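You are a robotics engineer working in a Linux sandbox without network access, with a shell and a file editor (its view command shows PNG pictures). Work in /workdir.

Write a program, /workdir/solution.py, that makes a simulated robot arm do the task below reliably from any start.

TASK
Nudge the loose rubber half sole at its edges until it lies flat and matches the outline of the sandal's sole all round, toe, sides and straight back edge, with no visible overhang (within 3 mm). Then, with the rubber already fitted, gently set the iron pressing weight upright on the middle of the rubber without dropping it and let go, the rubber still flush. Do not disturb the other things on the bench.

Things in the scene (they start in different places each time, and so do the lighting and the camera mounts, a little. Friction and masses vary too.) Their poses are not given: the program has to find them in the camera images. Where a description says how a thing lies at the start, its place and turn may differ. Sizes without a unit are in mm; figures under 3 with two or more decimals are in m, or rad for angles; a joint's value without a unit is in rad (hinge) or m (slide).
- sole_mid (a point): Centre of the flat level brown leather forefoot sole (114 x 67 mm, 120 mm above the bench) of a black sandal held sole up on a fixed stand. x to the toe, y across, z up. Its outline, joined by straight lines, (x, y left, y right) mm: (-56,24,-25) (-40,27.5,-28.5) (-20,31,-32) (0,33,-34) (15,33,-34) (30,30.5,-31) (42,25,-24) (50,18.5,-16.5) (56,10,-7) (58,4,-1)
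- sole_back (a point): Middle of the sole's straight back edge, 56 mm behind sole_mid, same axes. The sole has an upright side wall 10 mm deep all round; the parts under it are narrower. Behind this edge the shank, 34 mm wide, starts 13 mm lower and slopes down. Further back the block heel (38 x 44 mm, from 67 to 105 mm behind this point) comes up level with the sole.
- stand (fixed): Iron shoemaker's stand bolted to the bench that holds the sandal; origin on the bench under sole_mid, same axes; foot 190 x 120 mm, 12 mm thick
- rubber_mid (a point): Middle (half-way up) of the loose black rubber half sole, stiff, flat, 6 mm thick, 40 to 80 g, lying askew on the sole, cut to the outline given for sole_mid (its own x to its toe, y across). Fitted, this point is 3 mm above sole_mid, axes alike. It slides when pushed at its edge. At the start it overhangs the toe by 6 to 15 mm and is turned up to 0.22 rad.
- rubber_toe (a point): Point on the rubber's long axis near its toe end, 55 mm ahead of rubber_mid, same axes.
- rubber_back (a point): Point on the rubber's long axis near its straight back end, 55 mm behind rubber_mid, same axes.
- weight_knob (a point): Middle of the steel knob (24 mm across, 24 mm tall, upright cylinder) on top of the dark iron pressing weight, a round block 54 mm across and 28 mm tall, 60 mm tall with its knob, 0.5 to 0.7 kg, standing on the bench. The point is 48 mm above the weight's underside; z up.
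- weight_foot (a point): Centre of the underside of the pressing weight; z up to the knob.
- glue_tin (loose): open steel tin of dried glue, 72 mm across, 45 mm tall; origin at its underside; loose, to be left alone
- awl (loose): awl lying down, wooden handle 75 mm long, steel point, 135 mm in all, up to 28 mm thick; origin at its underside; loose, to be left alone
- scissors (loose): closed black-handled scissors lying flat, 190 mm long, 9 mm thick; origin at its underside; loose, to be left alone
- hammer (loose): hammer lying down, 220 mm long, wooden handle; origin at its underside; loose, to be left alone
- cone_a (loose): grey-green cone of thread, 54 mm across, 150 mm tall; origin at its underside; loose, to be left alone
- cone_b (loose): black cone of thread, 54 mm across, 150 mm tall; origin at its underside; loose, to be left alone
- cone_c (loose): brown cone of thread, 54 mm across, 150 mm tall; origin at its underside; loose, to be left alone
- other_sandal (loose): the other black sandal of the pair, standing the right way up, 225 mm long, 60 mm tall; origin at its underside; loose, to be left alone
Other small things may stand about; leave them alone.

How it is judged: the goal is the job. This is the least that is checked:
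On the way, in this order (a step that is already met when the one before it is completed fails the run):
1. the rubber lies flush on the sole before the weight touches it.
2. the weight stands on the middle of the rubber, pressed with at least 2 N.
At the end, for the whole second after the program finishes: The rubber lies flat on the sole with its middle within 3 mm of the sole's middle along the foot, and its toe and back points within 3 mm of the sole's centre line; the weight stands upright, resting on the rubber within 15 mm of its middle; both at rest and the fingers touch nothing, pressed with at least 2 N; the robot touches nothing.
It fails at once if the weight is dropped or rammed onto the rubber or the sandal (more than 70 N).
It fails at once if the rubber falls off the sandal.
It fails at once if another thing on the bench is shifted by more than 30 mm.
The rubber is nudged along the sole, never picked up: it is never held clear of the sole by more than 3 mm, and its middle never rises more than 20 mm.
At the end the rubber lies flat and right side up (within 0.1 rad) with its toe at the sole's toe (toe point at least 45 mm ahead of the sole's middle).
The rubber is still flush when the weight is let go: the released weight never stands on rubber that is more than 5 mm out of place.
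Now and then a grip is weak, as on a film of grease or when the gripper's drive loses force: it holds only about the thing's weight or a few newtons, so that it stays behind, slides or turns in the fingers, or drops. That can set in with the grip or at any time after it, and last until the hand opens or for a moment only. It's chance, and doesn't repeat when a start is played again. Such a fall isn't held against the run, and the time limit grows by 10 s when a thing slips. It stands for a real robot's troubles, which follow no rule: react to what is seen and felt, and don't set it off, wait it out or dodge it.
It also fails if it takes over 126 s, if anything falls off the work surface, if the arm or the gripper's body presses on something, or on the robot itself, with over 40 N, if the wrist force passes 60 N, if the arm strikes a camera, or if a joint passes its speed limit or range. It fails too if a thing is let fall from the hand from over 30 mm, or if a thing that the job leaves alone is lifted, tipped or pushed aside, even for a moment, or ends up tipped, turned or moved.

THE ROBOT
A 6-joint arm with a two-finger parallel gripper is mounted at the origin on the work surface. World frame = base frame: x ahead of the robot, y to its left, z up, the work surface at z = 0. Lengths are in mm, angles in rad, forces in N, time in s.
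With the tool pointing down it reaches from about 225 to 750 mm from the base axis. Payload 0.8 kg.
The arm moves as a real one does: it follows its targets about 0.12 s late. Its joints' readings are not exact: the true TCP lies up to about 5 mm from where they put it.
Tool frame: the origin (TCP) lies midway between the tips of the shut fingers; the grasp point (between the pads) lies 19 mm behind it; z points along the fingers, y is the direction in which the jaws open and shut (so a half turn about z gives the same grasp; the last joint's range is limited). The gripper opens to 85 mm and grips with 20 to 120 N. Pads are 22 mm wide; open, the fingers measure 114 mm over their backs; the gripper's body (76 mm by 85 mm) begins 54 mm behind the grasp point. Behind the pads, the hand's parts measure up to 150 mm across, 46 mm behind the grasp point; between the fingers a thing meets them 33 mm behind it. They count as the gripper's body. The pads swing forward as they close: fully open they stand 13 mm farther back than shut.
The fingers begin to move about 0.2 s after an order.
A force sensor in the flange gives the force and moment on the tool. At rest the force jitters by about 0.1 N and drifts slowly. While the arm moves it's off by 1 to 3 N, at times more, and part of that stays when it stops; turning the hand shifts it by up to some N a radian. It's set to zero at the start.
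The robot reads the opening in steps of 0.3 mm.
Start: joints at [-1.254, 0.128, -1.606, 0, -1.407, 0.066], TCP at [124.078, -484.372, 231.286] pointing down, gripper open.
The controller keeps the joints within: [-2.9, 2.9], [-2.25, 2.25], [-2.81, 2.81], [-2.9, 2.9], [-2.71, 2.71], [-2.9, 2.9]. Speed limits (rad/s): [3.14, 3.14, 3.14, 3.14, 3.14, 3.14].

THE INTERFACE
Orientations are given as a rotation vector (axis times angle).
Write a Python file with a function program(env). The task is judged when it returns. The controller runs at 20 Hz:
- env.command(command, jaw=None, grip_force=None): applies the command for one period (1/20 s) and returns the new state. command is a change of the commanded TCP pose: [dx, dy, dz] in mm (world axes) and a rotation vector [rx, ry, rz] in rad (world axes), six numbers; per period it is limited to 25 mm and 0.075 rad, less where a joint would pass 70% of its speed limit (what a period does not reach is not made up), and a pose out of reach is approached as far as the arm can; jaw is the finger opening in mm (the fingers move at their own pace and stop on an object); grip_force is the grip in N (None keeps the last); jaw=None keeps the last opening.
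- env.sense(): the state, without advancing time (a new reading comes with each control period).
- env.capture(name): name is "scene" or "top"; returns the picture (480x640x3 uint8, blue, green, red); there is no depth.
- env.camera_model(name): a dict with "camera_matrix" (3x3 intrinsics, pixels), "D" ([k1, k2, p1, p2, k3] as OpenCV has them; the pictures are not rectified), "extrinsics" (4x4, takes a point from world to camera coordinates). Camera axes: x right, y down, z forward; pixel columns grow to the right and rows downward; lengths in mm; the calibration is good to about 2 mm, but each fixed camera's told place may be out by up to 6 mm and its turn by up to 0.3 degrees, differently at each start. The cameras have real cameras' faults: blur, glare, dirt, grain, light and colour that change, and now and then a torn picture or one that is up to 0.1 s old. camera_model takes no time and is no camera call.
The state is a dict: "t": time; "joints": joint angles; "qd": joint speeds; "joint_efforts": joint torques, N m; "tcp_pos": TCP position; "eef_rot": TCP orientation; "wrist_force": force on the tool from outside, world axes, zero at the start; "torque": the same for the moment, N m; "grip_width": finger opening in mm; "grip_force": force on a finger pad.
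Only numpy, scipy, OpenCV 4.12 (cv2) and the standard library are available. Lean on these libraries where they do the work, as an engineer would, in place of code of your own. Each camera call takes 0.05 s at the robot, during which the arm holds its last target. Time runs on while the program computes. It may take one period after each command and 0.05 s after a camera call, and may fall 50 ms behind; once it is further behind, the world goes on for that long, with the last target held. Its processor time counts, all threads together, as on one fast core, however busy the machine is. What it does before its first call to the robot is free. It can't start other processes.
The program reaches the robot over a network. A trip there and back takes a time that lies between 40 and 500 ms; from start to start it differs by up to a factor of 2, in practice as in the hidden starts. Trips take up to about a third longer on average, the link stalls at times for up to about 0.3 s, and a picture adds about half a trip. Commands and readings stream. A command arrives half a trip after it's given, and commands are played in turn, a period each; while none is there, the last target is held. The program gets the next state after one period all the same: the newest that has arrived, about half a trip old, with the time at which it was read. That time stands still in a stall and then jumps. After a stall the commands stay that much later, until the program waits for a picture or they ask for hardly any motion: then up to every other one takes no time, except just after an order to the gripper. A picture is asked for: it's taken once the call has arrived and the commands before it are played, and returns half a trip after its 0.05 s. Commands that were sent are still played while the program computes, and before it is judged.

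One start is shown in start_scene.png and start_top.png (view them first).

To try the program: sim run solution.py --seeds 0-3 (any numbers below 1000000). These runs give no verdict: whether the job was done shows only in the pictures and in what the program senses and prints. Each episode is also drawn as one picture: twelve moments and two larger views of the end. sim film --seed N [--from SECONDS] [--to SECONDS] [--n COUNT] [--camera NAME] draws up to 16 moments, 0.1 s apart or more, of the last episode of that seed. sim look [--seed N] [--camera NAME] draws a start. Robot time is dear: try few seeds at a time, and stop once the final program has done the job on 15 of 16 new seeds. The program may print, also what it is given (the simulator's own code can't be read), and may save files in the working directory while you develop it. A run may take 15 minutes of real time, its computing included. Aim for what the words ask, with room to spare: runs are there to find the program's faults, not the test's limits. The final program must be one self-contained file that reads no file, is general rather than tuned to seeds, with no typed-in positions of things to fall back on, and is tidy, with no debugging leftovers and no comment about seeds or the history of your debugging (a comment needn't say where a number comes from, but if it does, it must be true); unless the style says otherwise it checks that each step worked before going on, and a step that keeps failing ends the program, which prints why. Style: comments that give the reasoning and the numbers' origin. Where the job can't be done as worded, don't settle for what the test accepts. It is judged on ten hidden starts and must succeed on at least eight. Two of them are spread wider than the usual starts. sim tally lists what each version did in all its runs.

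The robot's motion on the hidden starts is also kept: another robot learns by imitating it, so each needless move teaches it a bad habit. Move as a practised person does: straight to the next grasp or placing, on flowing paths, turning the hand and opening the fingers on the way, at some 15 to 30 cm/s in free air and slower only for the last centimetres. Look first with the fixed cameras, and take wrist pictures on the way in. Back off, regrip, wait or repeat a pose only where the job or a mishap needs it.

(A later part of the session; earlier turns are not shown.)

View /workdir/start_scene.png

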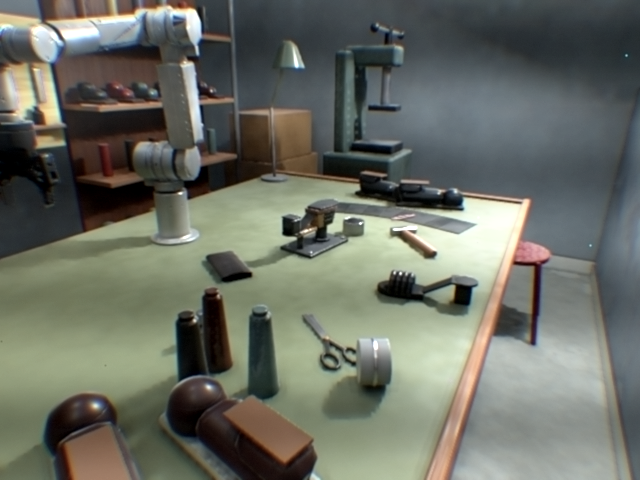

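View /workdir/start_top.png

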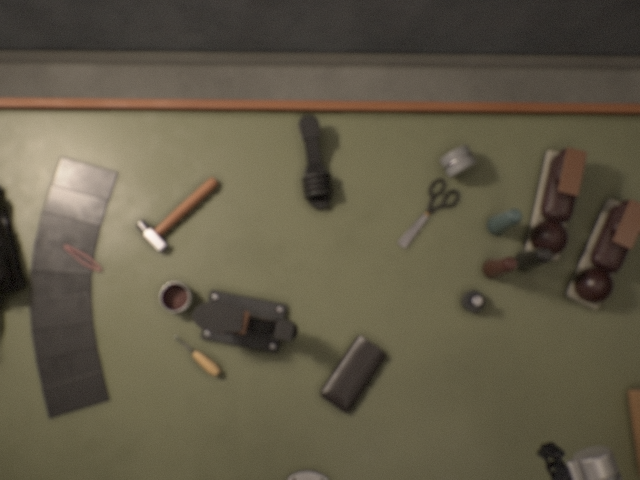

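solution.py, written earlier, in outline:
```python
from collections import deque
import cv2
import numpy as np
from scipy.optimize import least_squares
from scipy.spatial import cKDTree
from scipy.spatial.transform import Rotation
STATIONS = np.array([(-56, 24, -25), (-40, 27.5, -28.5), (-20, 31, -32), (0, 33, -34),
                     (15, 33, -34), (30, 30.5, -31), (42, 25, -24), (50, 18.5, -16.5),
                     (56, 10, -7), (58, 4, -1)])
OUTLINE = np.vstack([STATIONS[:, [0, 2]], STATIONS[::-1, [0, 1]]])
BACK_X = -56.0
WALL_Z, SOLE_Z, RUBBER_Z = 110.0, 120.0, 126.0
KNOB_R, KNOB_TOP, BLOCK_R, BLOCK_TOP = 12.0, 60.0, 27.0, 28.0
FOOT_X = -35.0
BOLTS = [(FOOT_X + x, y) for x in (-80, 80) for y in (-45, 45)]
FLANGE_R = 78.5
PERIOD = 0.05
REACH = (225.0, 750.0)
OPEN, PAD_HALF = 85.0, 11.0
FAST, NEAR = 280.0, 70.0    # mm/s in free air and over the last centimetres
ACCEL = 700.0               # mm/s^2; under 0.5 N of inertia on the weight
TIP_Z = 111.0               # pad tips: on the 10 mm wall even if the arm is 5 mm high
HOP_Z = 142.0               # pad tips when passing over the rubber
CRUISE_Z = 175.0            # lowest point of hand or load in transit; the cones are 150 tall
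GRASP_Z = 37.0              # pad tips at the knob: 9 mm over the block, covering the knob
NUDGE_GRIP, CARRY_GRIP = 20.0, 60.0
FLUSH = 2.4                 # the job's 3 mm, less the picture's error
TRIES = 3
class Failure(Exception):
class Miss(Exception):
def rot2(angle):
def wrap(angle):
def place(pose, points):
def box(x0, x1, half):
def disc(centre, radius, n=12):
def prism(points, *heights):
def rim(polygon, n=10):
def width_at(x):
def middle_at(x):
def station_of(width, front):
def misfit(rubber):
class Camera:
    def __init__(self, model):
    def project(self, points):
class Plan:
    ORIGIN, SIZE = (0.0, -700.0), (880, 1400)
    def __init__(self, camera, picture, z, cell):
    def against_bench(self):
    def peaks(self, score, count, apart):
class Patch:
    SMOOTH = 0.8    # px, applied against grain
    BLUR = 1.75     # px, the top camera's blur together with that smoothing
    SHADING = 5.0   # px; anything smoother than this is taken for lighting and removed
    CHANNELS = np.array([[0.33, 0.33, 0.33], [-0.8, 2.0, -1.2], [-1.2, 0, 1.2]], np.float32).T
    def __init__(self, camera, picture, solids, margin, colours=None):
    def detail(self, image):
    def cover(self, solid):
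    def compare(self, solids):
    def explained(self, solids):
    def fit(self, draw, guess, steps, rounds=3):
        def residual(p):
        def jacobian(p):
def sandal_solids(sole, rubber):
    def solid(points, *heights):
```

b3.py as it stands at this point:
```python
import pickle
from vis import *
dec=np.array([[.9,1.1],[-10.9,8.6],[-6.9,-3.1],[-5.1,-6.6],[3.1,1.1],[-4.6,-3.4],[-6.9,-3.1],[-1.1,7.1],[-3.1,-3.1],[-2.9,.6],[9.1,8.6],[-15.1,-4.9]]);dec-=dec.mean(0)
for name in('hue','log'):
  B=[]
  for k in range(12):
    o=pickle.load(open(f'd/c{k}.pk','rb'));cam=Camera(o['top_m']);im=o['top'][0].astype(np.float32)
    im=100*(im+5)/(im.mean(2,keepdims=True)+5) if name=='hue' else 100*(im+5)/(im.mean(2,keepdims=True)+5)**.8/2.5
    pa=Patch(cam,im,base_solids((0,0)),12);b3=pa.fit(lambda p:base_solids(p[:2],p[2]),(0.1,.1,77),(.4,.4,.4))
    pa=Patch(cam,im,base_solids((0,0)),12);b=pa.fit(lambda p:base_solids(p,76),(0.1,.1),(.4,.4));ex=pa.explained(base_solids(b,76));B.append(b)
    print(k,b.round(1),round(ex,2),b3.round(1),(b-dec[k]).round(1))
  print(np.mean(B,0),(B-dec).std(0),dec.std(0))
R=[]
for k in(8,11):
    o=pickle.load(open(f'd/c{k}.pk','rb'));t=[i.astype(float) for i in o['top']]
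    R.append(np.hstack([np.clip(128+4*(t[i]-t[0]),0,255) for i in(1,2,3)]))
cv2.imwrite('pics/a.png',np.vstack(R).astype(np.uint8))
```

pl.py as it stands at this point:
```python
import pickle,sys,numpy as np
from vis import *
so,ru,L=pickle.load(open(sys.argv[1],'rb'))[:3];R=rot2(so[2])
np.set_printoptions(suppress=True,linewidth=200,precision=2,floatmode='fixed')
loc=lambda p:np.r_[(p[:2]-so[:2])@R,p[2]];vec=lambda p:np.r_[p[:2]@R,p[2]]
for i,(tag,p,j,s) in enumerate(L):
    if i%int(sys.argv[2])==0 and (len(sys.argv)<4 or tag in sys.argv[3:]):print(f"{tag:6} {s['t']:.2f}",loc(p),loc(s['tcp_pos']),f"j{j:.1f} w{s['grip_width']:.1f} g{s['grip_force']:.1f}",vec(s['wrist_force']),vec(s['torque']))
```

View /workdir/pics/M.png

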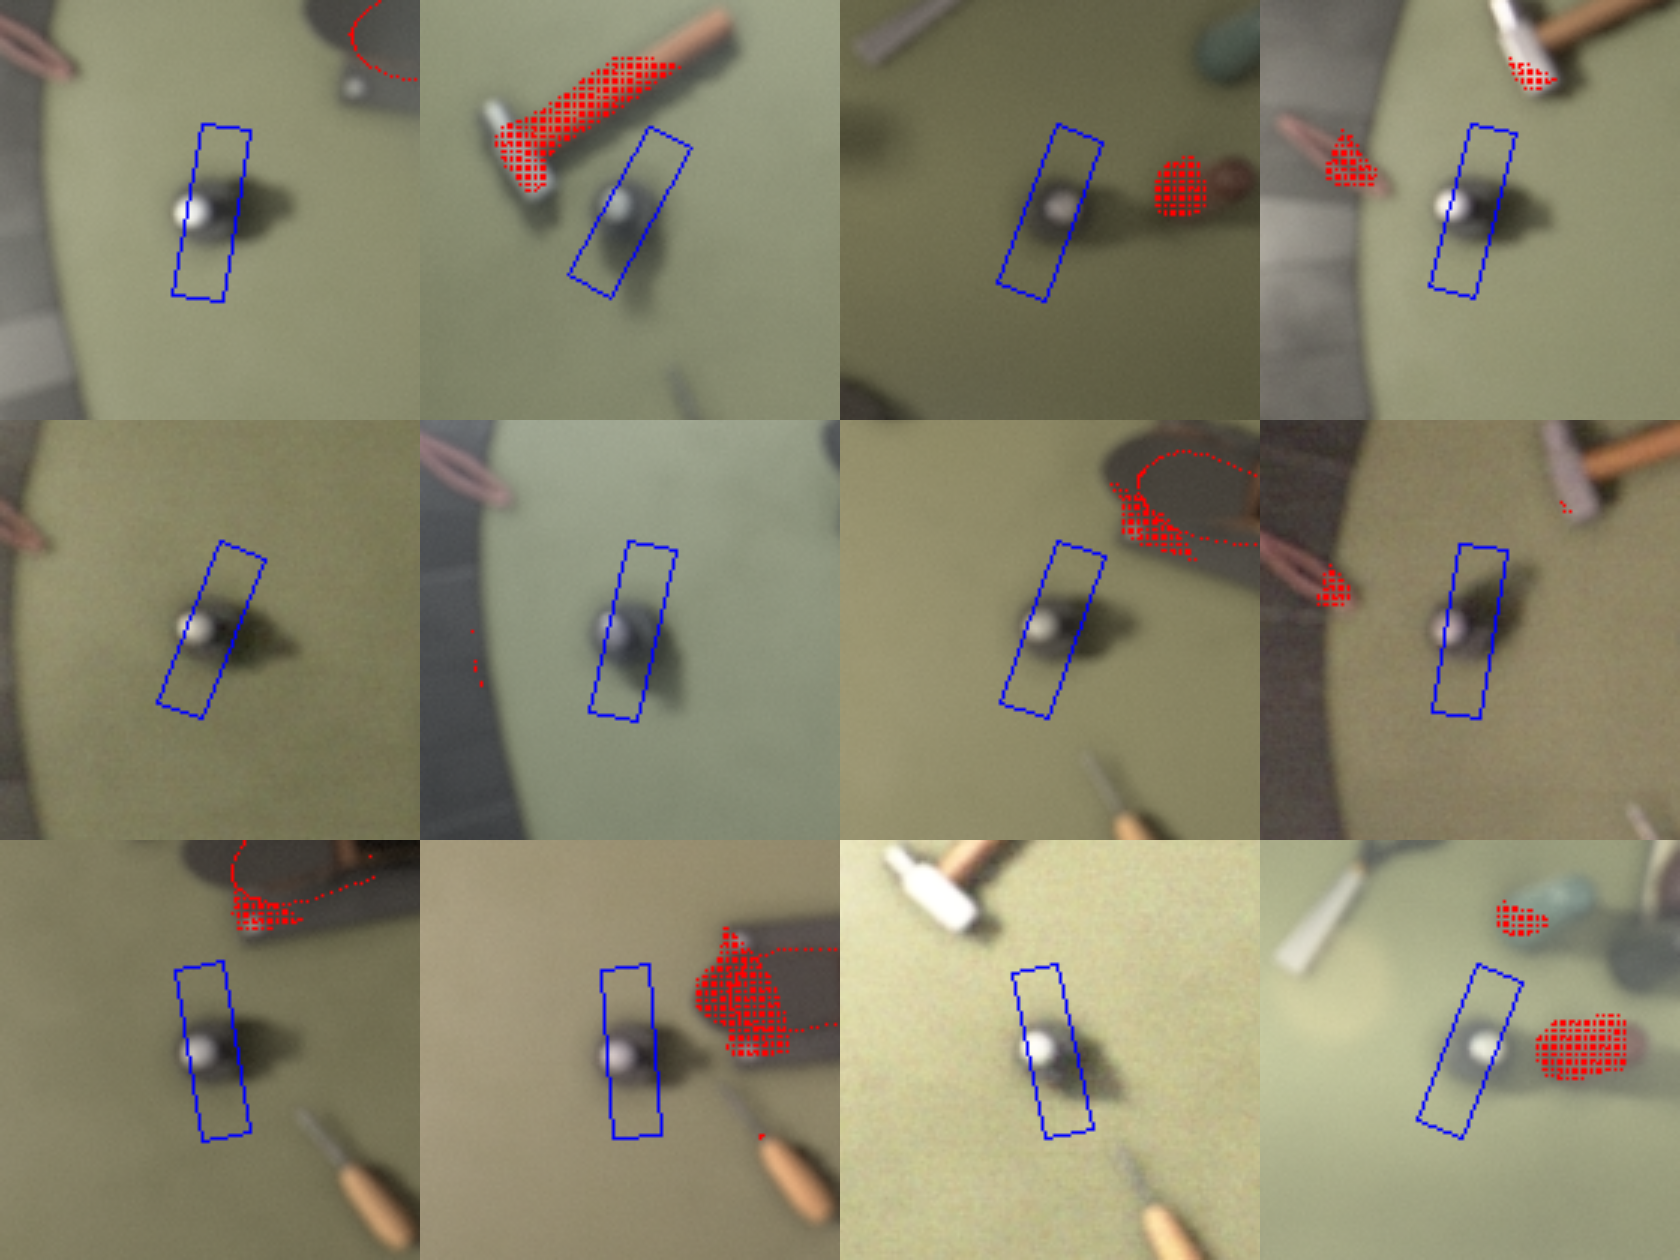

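```bash
cd /workdir; cat solution.py tail.py > dev.py; sim run dev.py --seeds 0-2; cat > sh.py <<'E'
import pickle,sys,glob,os
from solution import *
fs=sorted(glob.glob('r/*.pk'),key=os.path.getmtime)[-int(sys.argv[1]):];R=[]
for f in fs:
    so,off,L,P,sc,sc2,cv,sm,col=pickle.load(open(f,'rb'));cam=Camera.__new__(Camera);cam.__dict__=cv;row=[]
    for i,c,w in((P[0],cam,40),(P[1] if len(P)>1 else P[0],cam,40),(P[-1],cam,40),(sc2,Camera(sm),32)):
        c=c.project([*so[:2],125]).astype(int);a=i[c[1]-w:c[1]+w,c[0]-w:c[0]+w].astype(np.float32)
        row.append(cv2.resize((np.clip(a/np.percentile(a,99),0,1)**.8*255).astype(np.uint8),(400,400),interpolation=cv2.INTER_CUBIC))
    cv2.putText(row[0],f,(5,20),0,.6,(0,0,255),2);R.append(np.hstack(row))
if len(R)>4:
    R+= [R[0]*0]*(len(R)%2);R=[cv2.resize(np.hstack(R[i:i+2]),None,fx=.6,fy=.6,interpolation=cv2.INTER_AREA) for i in range(0,len(R),2)]
cv2.imwrite('pics/a.png',np.vstack(R))
E
python3 sh.py 3
cat > pl.py <<'E'
import pickle,sys,numpy as np
from solution import *
so,off,L=pickle.load(open(sys.argv[1],'rb'))[:3];R=rot2(so[2])
np.set_printoptions(suppress=True,linewidth=200,precision=1,floatmode='fixed')
loc=lambda p:np.r_[(p[:2]-so[:2]-off)@R,p[2]];vec=lambda p:np.r_[p[:2]@R,p[2]]
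for i,(tag,p,j,s) in enumerate(L):
    if i%int(sys.argv[2])==0 and float(sys.argv[3])<s['t']<float(sys.argv[4]):print(f"{tag[:6]:6} {s['t']:.2f}",loc(p),loc(s['tcp_pos']),f"j{j:.1f} w{s['grip_width']:.1f} g{s['grip_force']:.1f}",vec(s['wrist_force']),f"{s['torque'][2]:.2f}")
E
```

View /workdir/pics/a.png

```text
seed 0: ran (44.54 s, 1.69 s of it while the program computed)
  peaks (forces smoothed over 0.04 s; joint_speed as a share of its limit): {'wrist_N': 17.43, 'joint_speed': 0.29}
  printed:
      0.0 find_sandal [ 9.77 -3.75 -0.06] 
      0.0 find_weight [441.04 393.09] 
      7.2 pinch 56.724000000000004 off [0. 0.] tcp [-45.96  -0.32] F [-0.47  1.23 -0.07]
      7.4 swing_back_end_in [10.3  -2.96 -0.08] off [0.09 0.18] tcp [-46.04  -0.52] F [-1.45  0.71 -0.12]
     10.3 pinch 49.764 off [0.09 0.18] tcp [55.86 -0.1 ] F [ 1.31 -2.38  3.07]
     11.2 push_to_wall  off [0.09 0.18] tcp [50.94  0.08] F [1.75 3.07 4.55]
     13.8 pinch 56.028 off [0.09 0.18] tcp [-47.37  -0.47] F [ 1.57 -0.51 -2.08]
     14.0 plan_grasp [-1.71  0.  ] off [0.09 0.22] tcp [-47.37  -0.52] F [ 1.17 -0.67 -1.66]
     16.3 find_rubber [ 5.5  -2.35  0.02] 
     16.3 find_rubber [ 5.52 -2.49  0.03] 
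     22.0 pinch 55.332 off [0.09 0.22] tcp [-49.52  -0.5 ] F [ 0.26 -0.19  0.42]
     22.1 swing_back_end_in [ 6.56 -0.93 -0.03] off [0.09 0.22] tcp [-49.52  -0.5 ] F [-0.01  0.01  0.4 ]
     25.2 pinch 50.46 off [0.09 0.22] tcp [52.03 -0.08] F [ 1.12 -2.71  2.52]
     26.5 push_to_wall  off [0.09 0.22] tcp [48.69  0.13] F [1.54 3.94 4.06]
     29.0 pinch 56.028 off [0.09 0.22] tcp [-47.35  -0.5 ] F [ 1.79 -0.27 -0.62]
     29.3 plan_grasp [-1.71  0.  ] off [0.09 0.21] tcp [-48.46  -0.53] F [-0.8  -5.54  2.49]
     31.6 find_rubber [ 1.96 -0.53 -0.  ] 
     38.6 carry_weight  off [0.09 0.21] tcp [-0.73  0.31] F [ 1.47 -0.42 -1.09]
    DONE 38.6083
    sole [580.09 225.75   1.43] ring [ 3.08  4.55 -0.  ] offw [-0.2   0.12]
    r/580_225.pk
seed 1: ran (50.83 s, 2.56 s of it while the program computed)
  peaks (forces smoothed over 0.04 s; joint_speed as a share of its limit): {'wrist_N': 12.01, 'joint_speed': 0.36}
  printed:
      0.0 find_sandal [ 8.74  5.15 -0.15] 
      0.0 find_weight [571.53 268.35] 
      6.3 pinch 58.116 off [0. 0.] tcp [-44.42  -0.73] F [-0.21  0.09 -1.06]
      6.6 swing_back_end_in [11.95  0.35  0.01] off [-1.86 -0.23] tcp [-42.56  -0.49] F [ 0.87 -0.22 -3.57]
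      9.4 pinch 49.764 off [-1.86 -0.23] tcp [57.28 -0.18] F [-0.62 -0.58  3.05]
     11.0 push_to_wall  off [-1.86 -0.23] tcp [50.81 -0.84] F [-1.26  6.68  6.52]
     13.4 pinch 56.376000000000005 off [-1.86 -0.23] tcp [-47.43  -0.5 ] F [ 0.64 -0.09 -2.08]
     13.7 plan_grasp [-1.89  0.  ] off [-1.86 -0.23] tcp [-47.43  -0.51] F [-0.28 -0.15 -1.41]
     16.5 find_rubber [ 5.88  0.85 -0.01] 
     16.5 find_rubber [ 5.95  0.86 -0.01] 
     22.2 pinch 50.112 off [-1.86 -0.23] tcp [51.42 -0.11] F [-0.56 -0.24  2.86]
     23.5 push_to_wall  off [-1.86 -0.23] tcp [49.58 -0.34] F [-2.14  6.76  6.67]
     25.9 pinch 56.376000000000005 off [-1.86 -0.23] tcp [-47.41  -0.5 ] F [ 0.66  0.33 -1.93]
     26.1 plan_grasp [-1.89  0.  ] off [-1.86 -0.23] tcp [-47.41  -0.51] F [ 0.04  0.23 -1.8 ]
     29.1 find_rubber [ 4.01  0.9  -0.  ] 
     29.1 find_rubber [ 3.97  0.79 -0.  ] 
     34.9 pinch 50.46 off [-1.86 -0.23] tcp [49.39 -0.06] F [-0.97 -0.73  3.06]
     36.3 push_to_wall  off [-1.86 -0.23] tcp [49.12 -0.3 ] F [-4.53  6.4   8.28]
     38.7 pinch 56.376000000000005 off [-1.86 -0.23] tcp [-47.36  -0.51] F [-0.49  0.06  1.28]
     38.9 plan_grasp [-1.89  0.  ] off [-1.86 -0.24] tcp [-47.36  -0.51] F [-0.01 -0.11 -1.55]
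     41.8 find_rubber [ 3.84  0.85 -0.  ] 
     41.8 find_rubber [3.94 0.8  0.  ] 
    STOPPED the rubber stays 3.9 mm out of place
    sole [617.49 -82.8    1.77] ring [-3.42 11.03 -0.  ] offw [ 0.61 -1.77]
    r/617_-82.pk
seed 2: ran (28.93 s, 0.79 s of it while the program computed)
  peaks (forces smoothed over 0.04 s; joint_speed as a share of its limit): {'wrist_N': 18.24, 'joint_speed': 0.31}
  printed:
      0.0 find_sandal [ 9.56  2.95 -0.2 ] 
      0.0 find_weight [483.91 371.87] 
      6.0 pinch 58.812000000000005 off [0. 0.] tcp [-41.83  -2.1 ] F [ 3.8  -1.16 -0.57]
      6.2 swing_back_end_in [12.65 -1.65 -0.05] off [-1.37 -1.6 ] tcp [-40.46  -0.49] F [ 4.79 -1.3  -2.79]
      8.9 pinch 50.46 off [-1.37 -1.6 ] tcp [58.15 -0.23] F [-0.78 -1.72  2.88]
     10.5 push_to_wall  off [-1.37 -1.6 ] tcp [48.25 -0.22] F [1.6  4.91 4.13]
     13.0 pinch 56.376000000000005 off [-1.37 -1.6 ] tcp [-47.37  -0.49] F [-1.79 -1.09 -1.17]
     13.2 plan_grasp [-1.91  0.  ] off [-1.37 -1.59] tcp [-47.37  -0.52] F [-3.01 -1.32 -0.54]
     16.0 find_rubber [ 1.9  -0.42 -0.01] 
     23.2 carry_weight  off [-1.37 -1.59] tcp [-0.68  0.28] F [-0.37 -0.76 -0.6 ]
    DONE 23.2333
    sole [620.99  76.91   1.23] ring [6.94 2.45 0.  ] offw [ 1.03 -1.83]
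    r/620_76.pk
seed 0 drawn, picture: /workdir/pics/film_17_0.png
seed 1 drawn, picture: /workdir/pics/film_17_1.png
seed 2 drawn, picture: /workdir/pics/film_17_2.png
3 run
```

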